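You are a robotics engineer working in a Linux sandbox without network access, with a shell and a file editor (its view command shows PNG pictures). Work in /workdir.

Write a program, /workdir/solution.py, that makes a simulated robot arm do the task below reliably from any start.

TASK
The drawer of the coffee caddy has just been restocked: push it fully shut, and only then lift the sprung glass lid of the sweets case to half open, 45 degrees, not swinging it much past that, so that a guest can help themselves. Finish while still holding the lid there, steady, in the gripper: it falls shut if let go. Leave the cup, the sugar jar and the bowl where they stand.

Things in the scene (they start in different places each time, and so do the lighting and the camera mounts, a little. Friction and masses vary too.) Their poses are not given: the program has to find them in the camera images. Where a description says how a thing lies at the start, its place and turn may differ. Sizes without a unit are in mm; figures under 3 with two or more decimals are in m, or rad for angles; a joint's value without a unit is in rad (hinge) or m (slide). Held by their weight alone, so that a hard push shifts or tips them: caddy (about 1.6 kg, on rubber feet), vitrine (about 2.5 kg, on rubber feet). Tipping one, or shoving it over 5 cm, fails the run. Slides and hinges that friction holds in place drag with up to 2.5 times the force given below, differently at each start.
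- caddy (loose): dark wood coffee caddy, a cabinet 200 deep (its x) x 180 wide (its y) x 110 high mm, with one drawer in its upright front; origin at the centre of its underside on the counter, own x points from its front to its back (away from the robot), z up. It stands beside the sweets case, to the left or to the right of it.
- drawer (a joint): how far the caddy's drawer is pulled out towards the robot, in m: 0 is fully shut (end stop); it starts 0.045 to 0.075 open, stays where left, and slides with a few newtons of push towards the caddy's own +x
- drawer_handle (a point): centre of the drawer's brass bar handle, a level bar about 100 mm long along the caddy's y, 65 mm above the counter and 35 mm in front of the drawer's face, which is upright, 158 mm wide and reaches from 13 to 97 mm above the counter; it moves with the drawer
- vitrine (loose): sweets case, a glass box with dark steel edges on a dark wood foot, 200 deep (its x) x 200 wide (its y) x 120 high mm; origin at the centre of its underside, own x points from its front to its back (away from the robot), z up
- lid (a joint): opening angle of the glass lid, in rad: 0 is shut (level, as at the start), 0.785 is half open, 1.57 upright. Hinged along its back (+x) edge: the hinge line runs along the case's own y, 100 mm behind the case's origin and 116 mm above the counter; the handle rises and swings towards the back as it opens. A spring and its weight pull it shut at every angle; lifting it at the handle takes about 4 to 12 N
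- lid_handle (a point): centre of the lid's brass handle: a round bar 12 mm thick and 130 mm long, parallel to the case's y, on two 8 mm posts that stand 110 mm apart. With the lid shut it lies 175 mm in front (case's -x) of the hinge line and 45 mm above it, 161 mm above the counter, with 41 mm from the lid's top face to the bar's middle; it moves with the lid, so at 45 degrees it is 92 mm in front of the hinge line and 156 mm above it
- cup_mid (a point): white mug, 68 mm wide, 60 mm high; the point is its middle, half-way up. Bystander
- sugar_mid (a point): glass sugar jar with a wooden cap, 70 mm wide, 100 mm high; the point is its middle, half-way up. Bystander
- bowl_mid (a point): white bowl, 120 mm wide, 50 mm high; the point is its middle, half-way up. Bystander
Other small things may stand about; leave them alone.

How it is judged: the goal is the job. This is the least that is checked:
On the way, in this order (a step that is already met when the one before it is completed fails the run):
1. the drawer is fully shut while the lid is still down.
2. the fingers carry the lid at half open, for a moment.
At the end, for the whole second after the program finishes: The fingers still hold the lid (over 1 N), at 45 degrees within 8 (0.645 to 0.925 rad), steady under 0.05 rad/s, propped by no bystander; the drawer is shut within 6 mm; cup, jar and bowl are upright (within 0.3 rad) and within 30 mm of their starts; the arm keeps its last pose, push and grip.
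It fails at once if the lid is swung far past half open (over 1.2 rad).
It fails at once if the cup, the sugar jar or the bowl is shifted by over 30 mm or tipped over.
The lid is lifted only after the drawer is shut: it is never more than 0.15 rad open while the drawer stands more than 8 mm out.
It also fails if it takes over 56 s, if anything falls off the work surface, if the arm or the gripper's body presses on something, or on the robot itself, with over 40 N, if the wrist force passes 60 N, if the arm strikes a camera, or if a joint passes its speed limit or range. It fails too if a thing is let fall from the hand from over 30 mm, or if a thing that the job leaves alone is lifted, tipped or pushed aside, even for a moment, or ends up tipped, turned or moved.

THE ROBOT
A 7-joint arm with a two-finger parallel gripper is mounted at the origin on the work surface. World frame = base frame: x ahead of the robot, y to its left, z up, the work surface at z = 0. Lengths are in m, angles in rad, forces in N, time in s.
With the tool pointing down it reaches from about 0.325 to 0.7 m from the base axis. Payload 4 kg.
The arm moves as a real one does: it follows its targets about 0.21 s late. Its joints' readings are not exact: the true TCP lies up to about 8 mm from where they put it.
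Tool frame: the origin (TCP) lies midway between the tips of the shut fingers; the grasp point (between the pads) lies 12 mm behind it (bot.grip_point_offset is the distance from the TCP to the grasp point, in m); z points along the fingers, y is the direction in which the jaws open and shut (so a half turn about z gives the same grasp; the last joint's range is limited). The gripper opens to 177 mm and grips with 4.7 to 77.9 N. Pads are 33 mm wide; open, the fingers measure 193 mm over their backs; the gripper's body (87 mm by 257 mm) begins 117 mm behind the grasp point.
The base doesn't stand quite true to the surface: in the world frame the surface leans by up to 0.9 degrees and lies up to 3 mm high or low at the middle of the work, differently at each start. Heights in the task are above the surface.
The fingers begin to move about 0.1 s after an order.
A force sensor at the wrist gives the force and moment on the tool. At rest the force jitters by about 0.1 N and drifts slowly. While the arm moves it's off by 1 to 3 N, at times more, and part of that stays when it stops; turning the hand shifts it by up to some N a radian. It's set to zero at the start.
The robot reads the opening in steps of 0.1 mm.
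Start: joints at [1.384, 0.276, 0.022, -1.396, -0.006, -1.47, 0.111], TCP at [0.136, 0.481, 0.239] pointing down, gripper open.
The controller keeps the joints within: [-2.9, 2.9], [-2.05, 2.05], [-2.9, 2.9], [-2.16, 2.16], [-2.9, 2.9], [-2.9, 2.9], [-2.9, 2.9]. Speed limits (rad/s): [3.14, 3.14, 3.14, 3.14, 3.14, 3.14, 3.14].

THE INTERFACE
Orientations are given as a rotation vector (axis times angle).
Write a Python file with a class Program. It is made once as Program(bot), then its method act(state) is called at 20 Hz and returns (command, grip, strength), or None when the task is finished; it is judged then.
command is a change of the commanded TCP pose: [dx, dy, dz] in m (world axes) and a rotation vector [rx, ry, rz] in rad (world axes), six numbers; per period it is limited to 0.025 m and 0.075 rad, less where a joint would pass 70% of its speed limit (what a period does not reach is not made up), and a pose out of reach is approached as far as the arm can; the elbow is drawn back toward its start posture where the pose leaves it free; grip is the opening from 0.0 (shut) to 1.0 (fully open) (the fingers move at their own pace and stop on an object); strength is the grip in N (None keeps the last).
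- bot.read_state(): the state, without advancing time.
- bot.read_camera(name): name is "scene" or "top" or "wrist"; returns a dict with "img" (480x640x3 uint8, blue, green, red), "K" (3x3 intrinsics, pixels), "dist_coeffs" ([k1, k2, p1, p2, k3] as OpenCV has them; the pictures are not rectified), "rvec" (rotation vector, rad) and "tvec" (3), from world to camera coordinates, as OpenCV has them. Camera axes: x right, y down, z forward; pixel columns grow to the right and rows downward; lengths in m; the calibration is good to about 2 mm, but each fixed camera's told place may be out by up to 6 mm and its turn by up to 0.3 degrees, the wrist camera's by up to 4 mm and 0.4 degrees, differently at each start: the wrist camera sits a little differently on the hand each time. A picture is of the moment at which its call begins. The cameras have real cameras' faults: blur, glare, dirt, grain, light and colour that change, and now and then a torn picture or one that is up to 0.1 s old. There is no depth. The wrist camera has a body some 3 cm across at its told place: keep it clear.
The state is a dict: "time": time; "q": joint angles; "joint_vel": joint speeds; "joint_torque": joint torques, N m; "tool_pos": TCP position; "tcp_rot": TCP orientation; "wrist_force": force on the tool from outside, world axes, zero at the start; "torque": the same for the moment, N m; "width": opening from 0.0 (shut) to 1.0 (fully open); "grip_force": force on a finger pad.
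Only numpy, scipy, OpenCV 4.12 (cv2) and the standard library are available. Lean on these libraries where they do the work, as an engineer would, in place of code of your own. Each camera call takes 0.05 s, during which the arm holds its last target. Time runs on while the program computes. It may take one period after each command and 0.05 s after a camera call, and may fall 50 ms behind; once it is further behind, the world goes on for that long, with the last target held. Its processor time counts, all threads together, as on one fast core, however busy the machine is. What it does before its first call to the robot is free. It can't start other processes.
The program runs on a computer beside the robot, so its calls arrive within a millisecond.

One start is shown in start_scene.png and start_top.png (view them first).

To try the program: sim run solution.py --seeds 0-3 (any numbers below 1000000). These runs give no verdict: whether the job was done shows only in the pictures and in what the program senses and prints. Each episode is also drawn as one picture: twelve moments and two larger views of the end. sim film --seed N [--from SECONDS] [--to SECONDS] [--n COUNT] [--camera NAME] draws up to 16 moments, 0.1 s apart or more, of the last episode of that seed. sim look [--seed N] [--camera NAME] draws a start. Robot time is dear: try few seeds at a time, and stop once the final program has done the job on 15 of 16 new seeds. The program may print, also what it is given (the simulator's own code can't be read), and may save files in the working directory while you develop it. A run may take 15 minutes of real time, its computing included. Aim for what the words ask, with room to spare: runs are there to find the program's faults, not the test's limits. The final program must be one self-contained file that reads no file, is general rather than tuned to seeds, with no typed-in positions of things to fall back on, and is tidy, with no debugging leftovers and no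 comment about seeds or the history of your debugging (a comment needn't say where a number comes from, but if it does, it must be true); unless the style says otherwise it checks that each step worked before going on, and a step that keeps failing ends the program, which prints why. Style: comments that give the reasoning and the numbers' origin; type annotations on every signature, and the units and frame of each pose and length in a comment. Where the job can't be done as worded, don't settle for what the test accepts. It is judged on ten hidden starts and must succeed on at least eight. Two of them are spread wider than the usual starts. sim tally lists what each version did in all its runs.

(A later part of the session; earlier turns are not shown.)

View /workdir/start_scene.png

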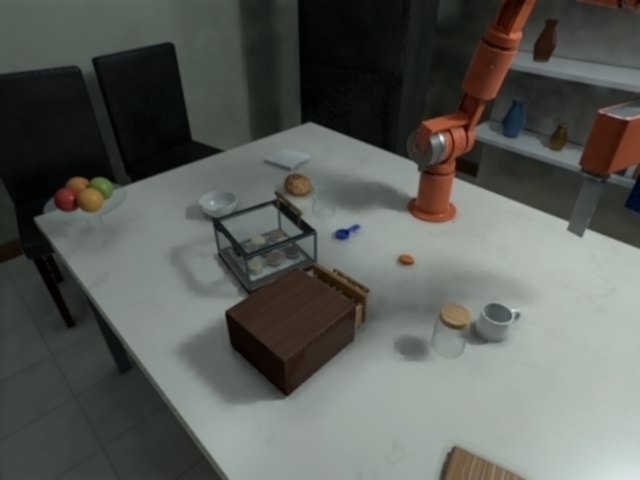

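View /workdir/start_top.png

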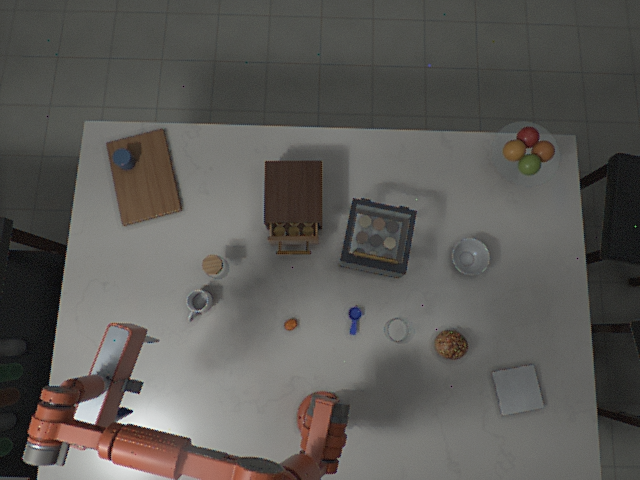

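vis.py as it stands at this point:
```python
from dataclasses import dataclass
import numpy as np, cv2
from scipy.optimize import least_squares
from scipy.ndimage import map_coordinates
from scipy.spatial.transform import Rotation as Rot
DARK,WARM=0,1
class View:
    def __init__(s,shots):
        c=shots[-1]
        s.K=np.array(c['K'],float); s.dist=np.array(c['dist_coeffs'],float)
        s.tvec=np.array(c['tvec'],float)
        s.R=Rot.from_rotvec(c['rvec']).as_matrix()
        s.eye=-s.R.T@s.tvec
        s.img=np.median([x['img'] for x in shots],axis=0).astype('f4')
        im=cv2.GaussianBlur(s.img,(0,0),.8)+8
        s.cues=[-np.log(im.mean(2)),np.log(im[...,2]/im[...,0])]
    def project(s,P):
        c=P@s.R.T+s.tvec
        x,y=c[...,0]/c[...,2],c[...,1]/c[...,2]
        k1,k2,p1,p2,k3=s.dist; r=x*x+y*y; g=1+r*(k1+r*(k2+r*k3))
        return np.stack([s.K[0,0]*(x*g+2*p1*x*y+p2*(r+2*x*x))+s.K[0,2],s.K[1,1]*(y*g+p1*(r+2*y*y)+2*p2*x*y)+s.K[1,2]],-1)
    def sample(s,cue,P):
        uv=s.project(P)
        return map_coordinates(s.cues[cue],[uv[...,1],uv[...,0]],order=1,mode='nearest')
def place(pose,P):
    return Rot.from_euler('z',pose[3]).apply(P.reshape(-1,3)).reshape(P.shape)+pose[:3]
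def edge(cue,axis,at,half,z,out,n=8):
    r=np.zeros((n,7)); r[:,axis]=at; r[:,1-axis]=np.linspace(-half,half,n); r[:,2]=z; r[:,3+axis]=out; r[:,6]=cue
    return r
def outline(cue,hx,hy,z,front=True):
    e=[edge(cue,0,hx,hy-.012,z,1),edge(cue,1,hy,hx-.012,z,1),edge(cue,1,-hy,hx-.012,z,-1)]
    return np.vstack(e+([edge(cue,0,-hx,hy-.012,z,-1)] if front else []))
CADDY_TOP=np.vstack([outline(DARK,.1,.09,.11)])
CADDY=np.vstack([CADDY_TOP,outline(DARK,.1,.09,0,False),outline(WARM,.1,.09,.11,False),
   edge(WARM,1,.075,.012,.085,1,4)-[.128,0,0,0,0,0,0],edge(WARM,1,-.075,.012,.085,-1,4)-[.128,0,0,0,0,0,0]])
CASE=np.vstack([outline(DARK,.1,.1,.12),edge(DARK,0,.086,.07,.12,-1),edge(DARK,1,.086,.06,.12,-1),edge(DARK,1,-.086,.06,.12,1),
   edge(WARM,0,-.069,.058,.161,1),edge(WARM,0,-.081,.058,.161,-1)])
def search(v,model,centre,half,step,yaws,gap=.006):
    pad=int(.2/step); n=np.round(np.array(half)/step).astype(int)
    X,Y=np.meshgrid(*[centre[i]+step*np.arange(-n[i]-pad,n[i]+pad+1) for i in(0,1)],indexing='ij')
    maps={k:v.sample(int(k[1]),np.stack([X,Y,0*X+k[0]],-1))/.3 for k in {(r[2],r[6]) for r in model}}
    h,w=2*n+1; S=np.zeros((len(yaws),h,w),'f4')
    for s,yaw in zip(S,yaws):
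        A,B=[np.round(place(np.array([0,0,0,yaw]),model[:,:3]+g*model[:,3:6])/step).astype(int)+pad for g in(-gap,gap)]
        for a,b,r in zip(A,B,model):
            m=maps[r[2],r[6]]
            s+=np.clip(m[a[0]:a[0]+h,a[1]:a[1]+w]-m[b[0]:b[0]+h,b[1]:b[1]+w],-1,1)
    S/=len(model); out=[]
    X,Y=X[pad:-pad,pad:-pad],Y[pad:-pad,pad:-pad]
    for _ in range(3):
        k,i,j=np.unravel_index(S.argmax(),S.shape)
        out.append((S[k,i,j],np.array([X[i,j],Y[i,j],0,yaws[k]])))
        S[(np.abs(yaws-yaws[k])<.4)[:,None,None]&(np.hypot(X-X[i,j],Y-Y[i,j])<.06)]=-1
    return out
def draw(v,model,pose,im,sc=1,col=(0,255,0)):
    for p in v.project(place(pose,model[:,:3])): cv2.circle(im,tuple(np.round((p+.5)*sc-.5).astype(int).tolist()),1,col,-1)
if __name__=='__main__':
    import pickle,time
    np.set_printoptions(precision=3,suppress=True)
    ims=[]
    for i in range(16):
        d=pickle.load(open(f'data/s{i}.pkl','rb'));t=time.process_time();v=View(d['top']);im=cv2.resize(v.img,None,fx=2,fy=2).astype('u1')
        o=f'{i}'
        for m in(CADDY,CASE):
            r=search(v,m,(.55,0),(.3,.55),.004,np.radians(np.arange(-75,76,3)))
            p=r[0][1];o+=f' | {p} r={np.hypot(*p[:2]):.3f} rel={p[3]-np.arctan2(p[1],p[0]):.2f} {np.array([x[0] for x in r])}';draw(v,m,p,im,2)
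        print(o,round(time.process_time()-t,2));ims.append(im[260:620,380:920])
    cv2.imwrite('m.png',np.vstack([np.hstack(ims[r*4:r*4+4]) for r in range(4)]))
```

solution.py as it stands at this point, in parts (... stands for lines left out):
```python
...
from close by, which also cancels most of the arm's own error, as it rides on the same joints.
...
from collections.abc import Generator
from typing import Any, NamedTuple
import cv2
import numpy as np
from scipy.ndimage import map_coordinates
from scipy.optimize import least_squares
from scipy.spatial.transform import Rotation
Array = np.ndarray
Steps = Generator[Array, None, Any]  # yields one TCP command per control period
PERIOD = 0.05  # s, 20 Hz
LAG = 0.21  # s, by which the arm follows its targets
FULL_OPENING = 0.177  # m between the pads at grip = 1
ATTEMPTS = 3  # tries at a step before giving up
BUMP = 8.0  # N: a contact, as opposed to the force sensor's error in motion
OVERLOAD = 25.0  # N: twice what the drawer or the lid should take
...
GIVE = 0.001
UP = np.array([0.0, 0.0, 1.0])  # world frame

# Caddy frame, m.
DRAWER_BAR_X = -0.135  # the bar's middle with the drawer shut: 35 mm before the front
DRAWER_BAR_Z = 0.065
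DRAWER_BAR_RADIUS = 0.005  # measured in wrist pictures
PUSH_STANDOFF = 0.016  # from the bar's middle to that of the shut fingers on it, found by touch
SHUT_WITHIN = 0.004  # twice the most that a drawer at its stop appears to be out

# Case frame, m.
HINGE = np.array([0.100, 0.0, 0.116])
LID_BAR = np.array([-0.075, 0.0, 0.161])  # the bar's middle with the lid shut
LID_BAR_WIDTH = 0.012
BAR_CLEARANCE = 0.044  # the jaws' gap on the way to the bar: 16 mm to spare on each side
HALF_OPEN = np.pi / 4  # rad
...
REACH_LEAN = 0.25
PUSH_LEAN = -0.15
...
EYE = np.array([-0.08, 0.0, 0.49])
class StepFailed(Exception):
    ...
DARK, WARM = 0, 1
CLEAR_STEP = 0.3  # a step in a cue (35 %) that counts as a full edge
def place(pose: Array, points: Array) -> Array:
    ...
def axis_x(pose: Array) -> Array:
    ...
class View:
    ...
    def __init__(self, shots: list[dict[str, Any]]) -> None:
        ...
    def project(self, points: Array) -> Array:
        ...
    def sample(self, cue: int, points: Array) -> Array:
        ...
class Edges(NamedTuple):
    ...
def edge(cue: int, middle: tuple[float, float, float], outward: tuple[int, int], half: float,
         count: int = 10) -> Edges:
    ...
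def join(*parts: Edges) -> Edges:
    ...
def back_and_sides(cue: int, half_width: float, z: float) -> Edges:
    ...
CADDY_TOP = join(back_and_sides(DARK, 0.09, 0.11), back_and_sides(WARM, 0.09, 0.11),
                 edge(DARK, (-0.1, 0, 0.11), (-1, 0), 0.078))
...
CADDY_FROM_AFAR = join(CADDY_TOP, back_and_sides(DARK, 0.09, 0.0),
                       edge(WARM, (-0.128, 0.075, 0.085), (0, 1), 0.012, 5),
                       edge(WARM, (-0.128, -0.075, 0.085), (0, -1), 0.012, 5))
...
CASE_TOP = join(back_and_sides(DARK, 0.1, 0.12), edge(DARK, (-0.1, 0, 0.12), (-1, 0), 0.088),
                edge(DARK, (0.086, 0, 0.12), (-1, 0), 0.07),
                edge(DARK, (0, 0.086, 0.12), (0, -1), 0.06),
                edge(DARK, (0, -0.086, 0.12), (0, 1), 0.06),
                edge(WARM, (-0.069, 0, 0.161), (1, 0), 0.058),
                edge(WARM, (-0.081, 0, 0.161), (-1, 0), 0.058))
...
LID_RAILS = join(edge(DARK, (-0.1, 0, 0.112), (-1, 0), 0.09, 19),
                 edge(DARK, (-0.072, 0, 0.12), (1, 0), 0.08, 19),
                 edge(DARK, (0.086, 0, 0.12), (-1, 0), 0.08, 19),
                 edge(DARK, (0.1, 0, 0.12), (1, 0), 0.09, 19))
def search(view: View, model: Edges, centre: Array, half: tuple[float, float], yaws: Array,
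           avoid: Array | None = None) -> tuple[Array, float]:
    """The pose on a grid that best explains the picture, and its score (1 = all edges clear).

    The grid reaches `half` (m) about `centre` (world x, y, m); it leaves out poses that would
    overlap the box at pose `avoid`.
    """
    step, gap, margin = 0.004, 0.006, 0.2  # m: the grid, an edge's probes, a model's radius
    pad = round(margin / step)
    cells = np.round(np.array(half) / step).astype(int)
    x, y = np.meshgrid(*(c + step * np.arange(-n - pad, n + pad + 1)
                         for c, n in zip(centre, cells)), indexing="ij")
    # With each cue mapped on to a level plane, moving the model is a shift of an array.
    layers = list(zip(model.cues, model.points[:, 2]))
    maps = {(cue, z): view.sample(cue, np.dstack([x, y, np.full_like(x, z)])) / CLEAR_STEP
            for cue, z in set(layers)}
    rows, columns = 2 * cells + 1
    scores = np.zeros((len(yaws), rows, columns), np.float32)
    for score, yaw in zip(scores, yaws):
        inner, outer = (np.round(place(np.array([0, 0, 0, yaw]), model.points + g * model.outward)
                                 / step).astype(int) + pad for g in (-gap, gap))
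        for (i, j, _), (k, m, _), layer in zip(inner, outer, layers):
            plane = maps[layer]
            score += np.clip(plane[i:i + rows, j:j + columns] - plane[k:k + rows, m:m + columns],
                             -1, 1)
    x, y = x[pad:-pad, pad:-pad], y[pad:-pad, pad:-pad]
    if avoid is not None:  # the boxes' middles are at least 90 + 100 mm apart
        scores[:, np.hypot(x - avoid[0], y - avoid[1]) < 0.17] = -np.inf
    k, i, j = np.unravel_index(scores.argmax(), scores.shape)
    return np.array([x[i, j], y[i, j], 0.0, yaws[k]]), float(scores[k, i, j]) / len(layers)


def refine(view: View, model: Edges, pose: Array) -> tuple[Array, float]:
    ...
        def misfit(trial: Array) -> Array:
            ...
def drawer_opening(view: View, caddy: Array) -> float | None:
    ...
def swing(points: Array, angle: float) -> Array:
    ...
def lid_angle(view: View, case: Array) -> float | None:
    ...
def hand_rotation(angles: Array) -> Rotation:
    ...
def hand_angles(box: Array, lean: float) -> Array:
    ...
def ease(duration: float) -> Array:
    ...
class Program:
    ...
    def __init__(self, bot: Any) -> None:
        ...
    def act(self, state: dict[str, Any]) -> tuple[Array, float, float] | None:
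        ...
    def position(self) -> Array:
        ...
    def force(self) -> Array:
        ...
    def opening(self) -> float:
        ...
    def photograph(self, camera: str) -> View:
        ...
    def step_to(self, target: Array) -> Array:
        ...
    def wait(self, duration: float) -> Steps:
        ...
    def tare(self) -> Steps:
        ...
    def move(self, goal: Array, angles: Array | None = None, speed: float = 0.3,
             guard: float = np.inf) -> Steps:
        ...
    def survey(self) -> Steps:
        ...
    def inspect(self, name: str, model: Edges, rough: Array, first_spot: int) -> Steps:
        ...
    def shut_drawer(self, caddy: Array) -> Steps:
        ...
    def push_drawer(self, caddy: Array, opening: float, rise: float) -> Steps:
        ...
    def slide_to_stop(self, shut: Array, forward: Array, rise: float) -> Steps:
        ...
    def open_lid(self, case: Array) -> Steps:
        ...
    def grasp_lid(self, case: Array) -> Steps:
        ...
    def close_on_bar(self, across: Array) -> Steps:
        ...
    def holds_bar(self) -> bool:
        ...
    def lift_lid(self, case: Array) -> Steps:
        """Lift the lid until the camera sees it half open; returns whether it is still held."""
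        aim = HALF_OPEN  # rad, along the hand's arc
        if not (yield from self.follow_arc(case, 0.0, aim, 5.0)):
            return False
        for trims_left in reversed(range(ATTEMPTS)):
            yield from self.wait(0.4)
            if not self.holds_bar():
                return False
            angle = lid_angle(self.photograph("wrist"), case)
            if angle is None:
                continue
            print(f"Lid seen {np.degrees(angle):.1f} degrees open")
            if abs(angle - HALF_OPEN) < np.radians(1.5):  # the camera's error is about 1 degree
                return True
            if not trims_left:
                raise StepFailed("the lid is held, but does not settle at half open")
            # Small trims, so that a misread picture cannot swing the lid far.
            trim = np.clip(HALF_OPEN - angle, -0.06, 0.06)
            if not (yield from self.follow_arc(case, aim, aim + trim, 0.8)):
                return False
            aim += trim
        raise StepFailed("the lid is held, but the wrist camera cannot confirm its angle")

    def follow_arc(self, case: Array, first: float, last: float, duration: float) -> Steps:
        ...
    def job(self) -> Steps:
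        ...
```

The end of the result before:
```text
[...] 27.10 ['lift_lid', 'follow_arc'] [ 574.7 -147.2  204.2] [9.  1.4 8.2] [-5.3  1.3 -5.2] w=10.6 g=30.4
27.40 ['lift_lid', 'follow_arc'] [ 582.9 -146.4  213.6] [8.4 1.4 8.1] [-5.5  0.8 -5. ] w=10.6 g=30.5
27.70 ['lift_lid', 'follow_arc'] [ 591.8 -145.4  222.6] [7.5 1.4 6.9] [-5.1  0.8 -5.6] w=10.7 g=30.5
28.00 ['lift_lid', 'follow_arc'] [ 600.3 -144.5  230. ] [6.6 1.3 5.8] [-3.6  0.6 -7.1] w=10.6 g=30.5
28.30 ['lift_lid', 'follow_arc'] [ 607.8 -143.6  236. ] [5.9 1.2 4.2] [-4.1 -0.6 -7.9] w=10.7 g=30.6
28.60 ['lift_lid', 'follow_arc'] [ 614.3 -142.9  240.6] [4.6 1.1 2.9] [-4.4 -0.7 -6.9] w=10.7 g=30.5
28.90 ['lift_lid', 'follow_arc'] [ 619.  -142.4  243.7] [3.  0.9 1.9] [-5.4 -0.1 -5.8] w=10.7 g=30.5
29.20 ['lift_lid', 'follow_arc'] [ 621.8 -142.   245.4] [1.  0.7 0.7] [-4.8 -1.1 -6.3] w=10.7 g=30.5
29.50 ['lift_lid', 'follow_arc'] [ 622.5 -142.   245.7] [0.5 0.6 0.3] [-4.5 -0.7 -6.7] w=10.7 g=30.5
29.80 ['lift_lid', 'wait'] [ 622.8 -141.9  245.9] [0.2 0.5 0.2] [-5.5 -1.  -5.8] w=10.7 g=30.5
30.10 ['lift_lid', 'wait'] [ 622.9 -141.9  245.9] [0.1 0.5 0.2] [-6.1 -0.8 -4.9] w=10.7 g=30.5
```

```bash
cd /workdir; python3 - <<'E'
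s=open('solution.py').read()
s=s.replace("SHUT_WITHIN = 0.004  # twice the most that a drawer at its stop appears to be out","SHUT_WITHIN = 0.004  # a drawer at its stop appears up to 2.5 mm out; the task allows 6")
s=s.replace("np.radians(1.5):  # the camera's error","np.radians(2):  # the camera's error")
open('solution.py','w').write(s)
t=s.replace("    k, i, j = np.unravel_index(scores.argmax(), scores.shape)\n","""    k, i, j = np.unravel_index(scores.argmax(), scores.shape)
    dist=np.hypot(x-x[i,j],y-y[i,j]);print(round(float(scores[k,i,j])/len(layers),2),'elsewhere',round(float(scores[:,dist>.06].max())/len(layers),2),'turned',round(float(scores[np.abs(yaws-yaws[k])>.25][:,dist<.06].max())/len(layers),2),end=' | ')
""")
exec(t)
import pickle
for i in range(16):
    v=View(pickle.load(open(f'data/s{i}.pkl','rb'))['top']);a=(np.array([.6,0]),(.25,.55),np.radians(np.arange(-75,76,3)))
    c,_=search(v,CASE_TOP,*a);search(v,CADDY_FROM_AFAR,*a,avoid=c);print()
E
cat solution.py; awk 'length>100' solution.py
```

```text
0.99 elsewhere 0.37 turned 0.52 | 0.58 elsewhere 0.3 turned 0.26 | 
0.77 elsewhere 0.29 turned 0.56 | 0.68 elsewhere 0.38 turned 0.34 | 
0.98 elsewhere 0.38 turned 0.37 | 0.53 elsewhere 0.34 turned 0.35 | 
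0.94 elsewhere 0.53 turned 0.7 | 0.71 elsewhere 0.45 turned 0.33 | 
0.94 elsewhere 0.57 turned 0.3 | 0.72 elsewhere 0.4 turned 0.31 | 
0.95 elsewhere 0.36 turned 0.23 | 0.71 elsewhere 0.35 turned 0.5 | 
1.0 elsewhere 0.49 turned 0.58 | 0.57 elsewhere 0.39 turned 0.3 | 
0.93 elsewhere 0.49 turned 0.37 | 0.79 elsewhere 0.44 turned 0.39 | 
1.0 elsewhere 0.56 turned 0.66 | 0.65 elsewhere 0.39 turned 0.31 | 
0.97 elsewhere 0.42 turned 0.54 | 0.68 elsewhere 0.37 turned 0.33 | 
0.98 elsewhere 0.57 turned 0.71 | 0.68 elsewhere 0.37 turned 0.29 | 
0.9 elsewhere 0.32 turned 0.63 | 0.49 elsewhere 0.24 turned 0.25 | 
0.86 elsewhere 0.33 turned 0.29 | 0.63 elsewhere 0.44 turned 0.35 | 
0.74 elsewhere 0.32 turned 0.44 | 0.64 elsewhere 0.37 turned 0.43 | 
0.85 elsewhere 0.37 turned 0.44 | 0.54 elsewhere 0.26 turned 0.3 | 
0.97 elsewhere 0.4 turned 0.67 | 0.64 elsewhere 0.35 turned 0.34 | 
"""Push the caddy's drawer shut, then lift the sweets case's lid to 45 degrees and hold it.

The top camera finds both boxes roughly by their edges. The wrist camera then measures each
from close by, which also cancels most of the arm's own error, as it rides on the same joints.
Touch does the rest: it finds the drawer's end stop and centres the jaws on the lid's bar.

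Units are m, rad, N and s. The world frame is the robot's base frame. A box's own frame has its
origin at the centre of its underside, x from its front to its back and z up. A box's "pose" is
[x, y, z, yaw] of that frame in the world frame.
"""
from collections.abc import Generator
from typing import Any, NamedTuple

import cv2
import numpy as np
from scipy.ndimage import map_coordinates
from scipy.optimize import least_squares
from scipy.spatial.transform import Rotation

Array = np.ndarray
Steps = Generator[Array, None, Any]  # yields one TCP command per control period

PERIOD = 0.05  # s, 20 Hz
LAG = 0.21  # s, by which the arm follows its targets
FULL_OPENING = 0.177  # m between the pads at grip = 1
ATTEMPTS = 3  # tries at a step before giving up
BUMP = 8.0  # N: a contact, as opposed to the force sensor's error in motion
OVERLOAD = 25.0  # N: twice what the drawer or the lid should take
# m/s per N at which the hand gives way. The arm's stiffness, about 2 N/mm, makes this a loop
# of 2 /s: calm in spite of the lag.
GIVE = 0.001
UP = np.array([0.0, 0.0, 1.0])  # world frame

# Caddy frame, m.
DRAWER_BAR_X = -0.135  # the bar's middle with the drawer shut: 35 mm before the front
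DRAWER_BAR_Z = 0.065
DRAWER_BAR_RADIUS = 0.005  # measured in wrist pictures
PUSH_STANDOFF = 0.016  # from the bar's middle to that of the shut fingers on it, found by touch
SHUT_WITHIN = 0.004  # a drawer at its stop appears up to 2.5 mm out; the task allows 6

# Case frame, m.
HINGE = np.array([0.100, 0.0, 0.116])
LID_BAR = np.array([-0.075, 0.0, 0.161])  # the bar's middle with the lid shut
LID_BAR_WIDTH = 0.012
BAR_CLEARANCE = 0.044  # the jaws' gap on the way to the bar: 16 mm to spare on each side
HALF_OPEN = np.pi / 4  # rad

# The hand's lean, rad: positive points the fingers towards the box's back. Leaning forward
# brings the wrist 0.1 m nearer the base, for the far, high poses; leaning back keeps the
# elbow off its limit at the near, low drawer.
REACH_LEAN = 0.25
PUSH_LEAN = -0.15
# Where the wrist camera looks from, box frame, m. Above the box no side wall shows, so the
# outline is the top face's alone; the fingertips are then 0.11 m above the highest handle.
EYE = np.array([-0.08, 0.0, 0.49])


class StepFailed(Exception):
    """A step cannot be completed; the message says why."""


# ---------------------------------------------------------------------------------------------
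# Vision
# ---------------------------------------------------------------------------------------------

# Two cues, both logarithms, so that a difference in either does not depend on the exposure:
# darkness, and warmth (red over blue), which marks wood and brass and ignores shadows.
DARK, WARM = 0, 1
CLEAR_STEP = 0.3  # a step in a cue (35 %) that counts as a full edge


def place(pose: Array, points: Array) -> Array:
    """Points (..., 3) from a box's frame to the world frame, m."""
    return points @ Rotation.from_euler("z", pose[3]).as_matrix().T + pose[:3]


def axis_x(pose: Array) -> Array:
    """A box's front-to-back unit vector, world frame."""
    return np.array([np.cos(pose[3]), np.sin(pose[3]), 0.0])


class View:
    """One camera's picture of a still scene, with its calibration."""

    def __init__(self, shots: list[dict[str, Any]]) -> None:
        last = shots[-1]
        self.K = np.asarray(last["K"], float)
        self.distortion = np.asarray(last["dist_coeffs"], float)
        self.rvec = np.asarray(last["rvec"], float)
        self.tvec = np.asarray(last["tvec"], float)
        # The median drops a torn or stale picture; the offset tames the grain in the blacks.
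        image = np.median([shot["img"] for shot in shots], axis=0).astype(np.float32)
        image = cv2.GaussianBlur(image, (0, 0), 0.8) + 8.0
        self.cues = (-np.log(image.mean(axis=2)), np.log(image[..., 2] / image[..., 0]))

    def project(self, points: Array) -> Array:
        """World points (..., 3), m, to pixels (..., 2)."""
        pixels, _ = cv2.projectPoints(np.ascontiguousarray(points.reshape(-1, 3)), self.rvec,
                                      self.tvec, self.K, self.distortion)
        return pixels.reshape(*points.shape[:-1], 2)

    def sample(self, cue: int, points: Array) -> Array:
        """A cue's value where the world points (..., 3), m, appear."""
        pixels = self.project(points)
        return map_coordinates(self.cues[cue], [pixels[..., 1], pixels[..., 0]], order=1,
                               mode="nearest")


class Edges(NamedTuple):
    """Points on a box's visible edges; across each, its cue falls in the outward direction."""
    points: Array  # (n, 3), box frame, m
    outward: Array  # (n, 3), unit vectors, box frame
    cues: Array  # (n,), DARK or WARM


def edge(cue: int, middle: tuple[float, float, float], outward: tuple[int, int], half: float,
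         count: int = 10) -> Edges:
    """A level edge reaching `half` (m) to each side of `middle` (box frame, m)."""
    normal = np.array([*outward, 0.0])
    points = middle + np.outer(np.linspace(-half, half, count), np.cross(UP, normal))
    return Edges(points, np.tile(normal, (count, 1)), np.full(count, cue))


def join(*parts: Edges) -> Edges:
    """Several sets of edges as one."""
    return Edges(*(np.concatenate(field) for field in zip(*parts)))


def back_and_sides(cue: int, half_width: float, z: float) -> Edges:
    """Three sides of a 200 mm deep box's outline at height z (m), short of the corners."""
    return join(edge(cue, (0.1, 0, z), (1, 0), half_width - 0.012),
                edge(cue, (0, half_width, z), (0, 1), 0.088),
                edge(cue, (0, -half_width, z), (0, -1), 0.088))


# Warmth keeps the wood's outline where the case or a deep shadow lies right beside it.
CADDY_TOP = join(back_and_sides(DARK, 0.09, 0.11), back_and_sides(WARM, 0.09, 0.11),
                 edge(DARK, (-0.1, 0, 0.11), (-1, 0), 0.078))
# From afar a side wall may show, so the foot's outline is added; so are the open drawer's
# flanks, which tell the front from the sides.
CADDY_FROM_AFAR = join(CADDY_TOP, back_and_sides(DARK, 0.09, 0.0),
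                       edge(WARM, (-0.128, 0.075, 0.085), (0, 1), 0.012, 5),
                       edge(WARM, (-0.128, -0.075, 0.085), (0, -1), 0.012, 5))
# The lid's steel frame, outside and inside (its rails measure 14 mm in wrist pictures), and
# both flanks of its bar.
CASE_TOP = join(back_and_sides(DARK, 0.1, 0.12), edge(DARK, (-0.1, 0, 0.12), (-1, 0), 0.088),
                edge(DARK, (0.086, 0, 0.12), (-1, 0), 0.07),
                edge(DARK, (0, 0.086, 0.12), (0, -1), 0.06),
                edge(DARK, (0, -0.086, 0.12), (0, 1), 0.06),
                edge(WARM, (-0.069, 0, 0.161), (1, 0), 0.058),
                edge(WARM, (-0.081, 0, 0.161), (-1, 0), 0.058))
# The lid's edges that run along its hinge, as the wrist camera sees them during the hold: the
# front rail (whose underside, 8 mm down, is then its outline) and the back rail.
LID_RAILS = join(edge(DARK, (-0.1, 0, 0.112), (-1, 0), 0.09, 19),
                 edge(DARK, (-0.072, 0, 0.12), (1, 0), 0.08, 19),
                 edge(DARK, (0.086, 0, 0.12), (-1, 0), 0.08, 19),
                 edge(DARK, (0.1, 0, 0.12), (1, 0), 0.09, 19))


def search(view: View, model: Edges, centre: Array, half: tuple[float, float], yaws: Array,
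           avoid: Array | None = None) -> tuple[Array, float]:
    """The pose on a grid that best explains the picture, and its score (1 = all edges clear).

    The grid reaches `half` (m) about `centre` (world x, y, m); it leaves out poses that would
    overlap the box at pose `avoid`.
    """
    step, gap, margin = 0.004, 0.006, 0.2  # m: the grid, an edge's probes, a model's radius
    pad = round(margin / step)
    cells = np.round(np.array(half) / step).astype(int)
    x, y = np.meshgrid(*(c + step * np.arange(-n - pad, n + pad + 1)
                         for c, n in zip(centre, cells)), indexing="ij")
    # With each cue mapped on to a level plane, moving the model is a shift of an array.
    layers = list(zip(model.cues, model.points[:, 2]))
    maps = {(cue, z): view.sample(cue, np.dstack([x, y, np.full_like(x, z)])) / CLEAR_STEP
            for cue, z in set(layers)}
    rows, columns = 2 * cells + 1
    scores = np.zeros((len(yaws), rows, columns), np.float32)
    for score, yaw in zip(scores, yaws):
        inner, outer = (np.round(place(np.array([0, 0, 0, yaw]), model.points + g * model.outward)
                                 / step).astype(int) + pad for g in (-gap, gap))
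        for (i, j, _), (k, m, _), layer in zip(inner, outer, layers):
            plane = maps[layer]
            score += np.clip(plane[i:i + rows, j:j + columns] - plane[k:k + rows, m:m + columns],
                             -1, 1)
    x, y = x[pad:-pad, pad:-pad], y[pad:-pad, pad:-pad]
    if avoid is not None:  # the boxes' middles are at least 90 + 100 mm apart
        scores[:, np.hypot(x - avoid[0], y - avoid[1]) < 0.17] = -np.inf
    k, i, j = np.unravel_index(scores.argmax(), scores.shape)
    return np.array([x[i, j], y[i, j], 0.0, yaws[k]]), float(scores[k, i, j]) / len(layers)


def refine(view: View, model: Edges, pose: Array) -> tuple[Array, float]:
    """Fit a pose to the edges near it; also gives the share of edge points that then agree."""
    index = np.arange(len(model.cues))
    for reach in (0.008, 0.005, 0.003):  # m to each side of an edge
        offsets = np.arange(-reach - 0.001, reach + 0.00101, 0.00025)
        lines = place(pose, model.points[:, None] + offsets[:, None] * model.outward[:, None])
        values = np.where(model.cues[:, None] == DARK, view.sample(DARK, lines),
                          view.sample(WARM, lines))
        falls = values[:, :-8] - values[:, 8:]  # over 2 mm, about the blur's width
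        seen = falls.max(axis=1) > CLEAR_STEP / 4
        found = view.project(lines[index, falls.argmax(axis=1) + 4])
        across = view.project(lines[:, -1]) - view.project(lines[:, 0])
        across /= np.linalg.norm(across, axis=1, keepdims=True)

        def misfit(trial: Array) -> Array:
            """Pixels across each edge, and a weak pull of the height to the counter's."""
            miss = ((view.project(place(trial, model.points)) - found) * across).sum(axis=1)
            return np.append(miss[seen], trial[2] / 0.01)

        pose = least_squares(misfit, pose, loss="cauchy", x_scale=[1, 1, 1, 10]).x
    return pose, float(np.sum(np.abs(misfit(pose)[:-1]) < 1.5)) / len(index)


def drawer_opening(view: View, caddy: Array) -> float | None:
    """How far the drawer is out, m, from its bar; None if the bar cannot be made out."""
    xs = DRAWER_BAR_X - np.arange(-0.025, 0.11, 0.0005)  # caddy frame, m
    x, y = np.meshgrid(xs, np.linspace(-0.03, 0.03, 13), indexing="ij")  # between the posts
    points = place(caddy, np.dstack([x, y, np.full_like(x, DRAWER_BAR_Z)]))
    warmth = np.median(view.sample(WARM, points), axis=1)
    # The bar is the outermost warm stripe with bare counter 10 mm to either side of it.
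    ridge = warmth[20:-20] - np.maximum(warmth[:-40], warmth[40:])
    if ridge.max() < CLEAR_STEP / 3:
        return None
    openings = DRAWER_BAR_X - xs[20:-20]
    strong = ridge > ridge.max() / 2
    stripe = strong & (openings > openings[strong].max() - 2.4 * DRAWER_BAR_RADIUS)
    return float(openings[stripe].mean())


def swing(points: Array, angle: float) -> Array:
    """Points of the shut lid (..., 3) with the lid open by `angle` (rad); case frame, m."""
    return HINGE + (points - HINGE) @ Rotation.from_euler("y", angle).as_matrix().T


def lid_angle(view: View, case: Array) -> float | None:
    """The held lid's angle, rad; None if its rails cannot be made out."""
    angles = HALF_OPEN + np.radians(np.arange(-20, 20, 0.25))
    slides = np.arange(-0.02, 0.03, 0.001)  # m: the lift may have slid the case along its x
    probes = LID_RAILS.points + np.array([-0.002, 0.002])[:, None, None] * LID_RAILS.outward
    scores = np.zeros((len(angles), len(slides)))
    for row, angle in zip(scores, angles):
        points = place(case, swing(probes, angle)) + slides[:, None, None, None] * axis_x(case)
        darkness = view.sample(DARK, points)
        row[:] = np.tanh((darkness[:, 0] - darkness[:, 1]) / CLEAR_STEP).mean(axis=1)
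    # The fingers and the gripper's body hide part of the rails: a true fit scores about 0.7.
    return float(angles[scores.max(axis=1).argmax()]) if scores.max() > 0.45 else None


# ---------------------------------------------------------------------------------------------
# Motion
# ---------------------------------------------------------------------------------------------

def hand_rotation(angles: Array) -> Rotation:
    """The tool's orientation in the world for [heading, lean, spin], rad.

    The hand points down, spun about its own axis, and leans in the vertical plane of the
    heading. Interpolating these angles never turns the last joint the wrong way round.
    """
    heading, lean, spin = angles
    return Rotation.from_euler("ZYZ", [heading, -lean, spin]) * Rotation.from_euler("x", np.pi)


def hand_angles(box: Array, lean: float) -> Array:
    """[heading, lean, spin], rad, that set the jaws across a box's handle.

    The gripper's long body then lies along the box, away from the neighbouring one. Of the two
    spins that do so, the one nearer the start's serves unless the box is turned so far that the
    last joint (about a quarter turn plus that skew) would come near its limit of 2.9 rad.
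    """
    x, y, _ = place(box, np.array([-0.2, 0.0, 0.0]))
< truncated lines 288-306 >
...osition  # commanded TCP position, world frame, m
        self.rotation = Rotation.from_rotvec(self.state["tcp_rot"])  # commanded, world frame
        x, y, _ = self.rotation.apply([1, 0, 0])
        self.angles = np.array([0.0, 0.0, np.arctan2(y, x)])  # commanded, see hand_rotation
        self.zero = np.zeros(3)  # the force sensor's present offset, world frame, N
        shot = bot.read_camera("wrist")
        eye = -Rotation.from_rotvec(shot["rvec"]).inv().apply(shot["tvec"])
        self.mount = self.rotation.inv().apply(eye - self.target)  # wrist camera, tool frame, m
        self.steps = self.job()

    def act(self, state: dict[str, Any]) -> tuple[Array, float, float] | None:
        self.state = state
        try:
            command = next(self.steps)
        except StopIteration:
            return None
        except StepFailed as why:
            print(f"Giving up at {state['time']:.1f} s: {why}")
            return None
        return command, self.grip, self.strength

    @property
    def position(self) -> Array:
        """The TCP as the joints read it, world frame, m."""
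        return np.array(self.state["tool_pos"])

    @property
    def force(self) -> Array:
        """The force on the tool since the last tare, world frame, N."""
        return np.asarray(self.state["wrist_force"]) - self.zero

    @property
    def opening(self) -> float:
        """The gap between the pads, m."""
        return self.state["width"] * FULL_OPENING

    def photograph(self, camera: str) -> View:
        """Three pictures, the fewest whose median outvotes a faulty one."""
        return View([self.bot.read_camera(camera) for _ in range(3)])

    def step_to(self, target: Array) -> Array:
        """The command that takes the TCP's target to a world position (m) and to self.angles."""
        rotation = hand_rotation(self.angles)
        command = np.r_[target - self.target, (rotation * self.rotation.inv()).as_rotvec()]
        self.target, self.rotation = target, rotation
        return command

    def wait(self, duration: float) -> Steps:
        """Hold still for a duration (s); returns the mean force meanwhile, world frame, N."""
        forces = []
        for _ in range(round(duration / PERIOD)):
            yield np.zeros(6)
            forces.append(self.force)
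        return np.mean(forces, axis=0)

    def tare(self) -> Steps:
        """Zero the force, whose offset changes with every move and turn of the hand."""
        self.zero = self.zero + (yield from self.wait(0.2))

    def move(self, goal: Array, angles: Array | None = None, speed: float = 0.3,
             guard: float = np.inf) -> Steps:
        """Move the TCP straight to `goal` (world frame, m) at a top `speed` (m/s) and settle.

        Returns False, having stopped short, if the force passes `guard` (N).
        """
        start, first = self.target, self.angles
        turn = np.zeros(3) if angles is None else angles - first
        # 1.2 rad/s is below the 1.5 rad/s at which commands are clipped.
        duration = 1.5 * max(np.linalg.norm(goal - start) / speed,
                             (abs(turn[0] + turn[2]) + abs(turn[1])) / 1.2)
        for share in ease(duration):
            if np.linalg.norm(self.force) > guard:
                yield self.step_to(self.position)
                return False
            self.angles = first + share * turn
            yield self.step_to(start + share * (goal - start))
        yield from self.wait(2 * LAG)
        # Start the next move from where the arm is, so that tracking errors do not add up.
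        self.target, self.rotation = self.position, Rotation.from_rotvec(self.state["tcp_rot"])
        return bool(np.linalg.norm(self.force) <= guard)

    # -- looking ------------------------------------------------------------------------------

    def survey(self) -> Steps:
        """Rough poses of the caddy and the case, from the top camera."""
        # All the counter before the robot that it can work on, with the fronts towards it.
        centre, half = np.array([0.6, 0.0]), (0.25, 0.55)  # world frame, m
        yaws = np.radians(np.arange(-75, 76, 3))
        for _ in range(ATTEMPTS):
            view = self.photograph("top")
            case, case_score = search(view, CASE_TOP, centre, half, yaws)
            caddy, caddy_score = search(view, CADDY_FROM_AFAR, centre, half, yaws, avoid=case)
            # In trial pictures the case scored over 0.75 and the caddy over 0.5.
            if case_score > 0.4 and caddy_score > 0.3:
                return caddy, case
            yield from self.wait(0.5)
        raise StepFailed("the top camera cannot find the caddy and the sweets case")

    def inspect(self, name: str, model: Edges, rough: Array, first_spot: int) -> Steps:
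        """Measure a box from above; returns its pose and the wrist camera's view of it.

        Each try looks from another spot, which shifts any glare or dirt across the box.
        """
        angles = hand_angles(rough, REACH_LEAN)
        self.grip = 1.0  # the open fingers hide least
        for aside in np.roll([0.0, 0.025, -0.025], -first_spot):  # m along the box's y
            eye = place(rough, EYE + [0, aside, 0])
            yield from self.move(eye - hand_rotation(angles).apply(self.mount), angles)
            for _ in range(40):
                if self.state["width"] > 0.9:
                    break
                yield from self.wait(PERIOD)
            view = self.photograph("wrist")
            pose, _ = search(view, model, rough[:2], (0.04, 0.04),
                             rough[3] + np.radians(np.arange(-12, 13, 2)))
            pose, agreement = refine(view, model, pose)
            # The counter's lean and the arm's and camera's errors explain up to 25 mm of height.
            if agreement > 0.55 and abs(pose[2]) < 0.025:
                return pose, view
        raise StepFailed(f"the wrist camera cannot make out the {name}")

    # -- the drawer ---------------------------------------------------------------------------

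    def shut_drawer(self, caddy: Array) -> Steps:
        """Push the drawer until the wrist camera sees it shut."""
        # The rise in force (N) that marks the end stop, for each push. The caddy itself can
        # slide at 6 N, so the first is just five times the sensor's noise in motion. A later
        # push may be too short to learn the drawer's drag, and so has to exceed that as well.
        rises = [2.0, 7.0, 10.0]
        misses = 0
        while misses < ATTEMPTS:
            caddy, view = yield from self.inspect("caddy", CADDY_TOP, caddy, misses)
            opening = drawer_opening(view, caddy)
            if opening is None:
                misses += 1
                continue
            print(f"Drawer seen {opening * 1000:.1f} mm out")
            if opening < SHUT_WITHIN:
                return
            if not rises:
                raise StepFailed("the drawer will not shut")
            yield from self.push_drawer(caddy, opening, rises.pop(0))
        raise StepFailed("the wrist camera cannot make out the drawer's handle")

    def push_drawer(self, caddy: Array, opening: float, rise: float) -> Steps:
        """Push the bar with the back of the shut fingers, from `opening` (m) to the end stop."""
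        # Sinking a little as they go, the fingers rub the bar downwards, which presses the
        # caddy on to its feet.
        forward = axis_x(caddy) - 0.08 * UP  # world frame
        # The TCP when the drawer is just shut, world frame, m. The tips reach well below the
        # bar's middle, to cover the error in its height, and so trail it by the hand's lean.
        below = 0.023
        behind = PUSH_STANDOFF - below * np.tan(PUSH_LEAN)
        shut = place(caddy, np.array([DRAWER_BAR_X - behind, 0.0, DRAWER_BAR_Z - below]))
        start = shut - (opening + 0.014) * forward  # the camera's mount explains up to 7 mm
        self.grip, self.strength = 0.0, 30.0
        yield from self.move(start + 0.15 * UP, hand_angles(caddy, PUSH_LEAN))
        yield from self.tare()
        if (yield from self.move(start, speed=0.15, guard=BUMP)):
            yield from self.tare()
            yield from self.slide_to_stop(shut, forward, rise)
            yield from self.move(self.target - 0.015 * forward, speed=0.1)
        yield from self.move(self.target + 0.15 * UP)

    def slide_to_stop(self, shut: Array, forward: Array, rise: float) -> Steps:
        """Advance along `forward` until the force exceeds the drawer's drag by `rise` (N).

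        The stop is expected at `shut` (world frame, m) and felt for 10 mm to either side of it.
        """
        drag = [0.0]  # N, while the drawer is sure to be short of its stop
        pushes = [0.0]  # N
        while (left := (shut - self.position) @ forward) > -0.01:
            pushes.append(-self.force @ forward)
            if left > 0.01:
                drag.append(pushes[-1])
            elif min(pushes[-2:]) > np.median(drag[-10:]) + rise:
                break
            if pushes[-1] > OVERLOAD or (self.target - self.position) @ forward > 0.03:
                break  # jammed
            # Creep at the end, so that the lag carries the fingers under 2 mm past the stop.
            speed = np.interp((shut - self.target) @ forward, [0.012, 0.032], [0.007, 0.04])
            yield self.step_to(self.target + speed * PERIOD * forward)
        yield self.step_to(self.position)  # take the load off at once

    # -- the lid ------------------------------------------------------------------------------

    def open_lid(self, case: Array) -> Steps:
        """Grasp the lid's bar and lift it to half open, starting afresh if either goes wrong."""
        for attempt in range(ATTEMPTS):
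            case, _ = yield from self.inspect("sweets case", CASE_TOP, case, attempt)
            if (yield from self.grasp_lid(case)) and (yield from self.lift_lid(case)):
                return
            self.grip = BAR_CLEARANCE / FULL_OPENING
            yield from self.wait(0.5)
            yield from self.move(self.target - 0.07 * self.rotation.apply(UP))
        raise StepFailed("the fingers cannot get and keep hold of the lid's handle")

    def grasp_lid(self, case: Array) -> Steps:
        """Take the lid's bar between the pads; returns whether they hold it."""
        angles = hand_angles(case, REACH_LEAN)
        _, across, along = hand_rotation(angles).as_matrix().T  # jaws and fingers, world frame
        # The bar goes 7 mm deeper than the grasp point, as it may roll 5 mm towards the tips
        # while the lid turns; the lower tip then stays 15 mm above the lid.
        grasp = place(case, LID_BAR) + (self.bot.grip_point_offset + 0.007) * along
        self.grip = BAR_CLEARANCE / FULL_OPENING
        yield from self.move(grasp - 0.06 * along, angles)
        yield from self.tare()
        if not (yield from self.move(grasp, speed=0.08, guard=BUMP)):
            return False
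        yield from self.tare()
        return (yield from self.close_on_bar(across))

    def close_on_bar(self, across: Array) -> Steps:
        """Close the jaws without dragging the case; returns whether they hold the bar.

        The jaws close slowly while the hand gives way to any force along `across` (their
        direction, world frame), so that the first pad to touch centres them on the bar.
        """
        gaps = np.arange(0.03, 0.008, -0.008 * PERIOD)  # m, at 8 mm/s
        self.strength = 30.0  # N a pad: ample friction for the lid's 12 N
        for gap in np.r_[gaps, np.zeros(12)]:
            self.grip = gap / FULL_OPENING
            side = np.clip(self.force @ across, -10.0, 10.0)
            yield self.step_to(self.target + GIVE * side * PERIOD * across)
        return self.holds_bar()

    def holds_bar(self) -> bool:
        """Whether the pads press on something as thick as the lid's bar."""
        return abs(self.opening - LID_BAR_WIDTH) < 0.004 and self.state["grip_force"] > 5.0

    def lift_lid(self, case: Array) -> Steps:
        """Lift the lid until the camera sees it half open; returns whether it is still held."""
        aim = HALF_OPEN  # rad, along the hand's arc
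        if not (yield from self.follow_arc(case, 0.0, aim, 5.0)):
            return False
        for trims_left in reversed(range(ATTEMPTS)):
            yield from self.wait(0.4)
            if not self.holds_bar():
                return False
            angle = lid_angle(self.photograph("wrist"), case)
            if angle is None:
                continue
            print(f"Lid seen {np.degrees(angle):.1f} degrees open")
            if abs(angle - HALF_OPEN) < np.radians(2):  # the camera's error is about 1 degree
                return True
            if not trims_left:
                raise StepFailed("the lid is held, but does not settle at half open")
            # Small trims, so that a misread picture cannot swing the lid far.
            trim = np.clip(HALF_OPEN - angle, -0.06, 0.06)
            if not (yield from self.follow_arc(case, aim, aim + trim, 0.8)):
                return False
            aim += trim
        raise StepFailed("the lid is held, but the wrist camera cannot confirm its angle")

    def follow_arc(self, case: Array, first: float, last: float, duration: float) -> Steps:
        """Carry the bar from one lid angle to another (rad); returns whether it is still held.

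        The hand does not turn: the round bar turns between the pads, so the path is the same
        wherever on them it lies, and at the end the lid leans on a pad instead of on friction.
        """
        offset = self.target - place(case, swing(LID_BAR, first))  # world frame, m
        # The hinge fixes the bar's distance from it, so an error that way would slide the case:
        # there the hand follows the force. It keeps up a light pull, which offsets part of the
        # backward push that the half-open lid passes on to the case.
        pull = 3.0  # N
        stretch = 0.0  # m away from the hinge
        for angle in np.r_[first + (last - first) * ease(duration), np.full(12, last)]:
            if not self.holds_bar():
                return False
            if np.linalg.norm(self.force) > OVERLOAD:
                raise StepFailed("the lid is stuck")
            bar = place(case, swing(LID_BAR, angle))
            outward = bar - place(case, HINGE)
            outward /= np.linalg.norm(outward)
            stretch += GIVE * PERIOD * (pull + self.force @ outward)
            stretch = np.clip(stretch, -0.01, 0.01)
            yield self.step_to(bar + offset + stretch * outward)
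        return True

    def job(self) -> Steps:
        """The whole task, in the order asked for."""
        caddy, case = yield from self.survey()
        yield from self.shut_drawer(caddy)
        yield from self.open_lid(case)
        yield from self.wait(0.5)  # at rest before the program ends
```

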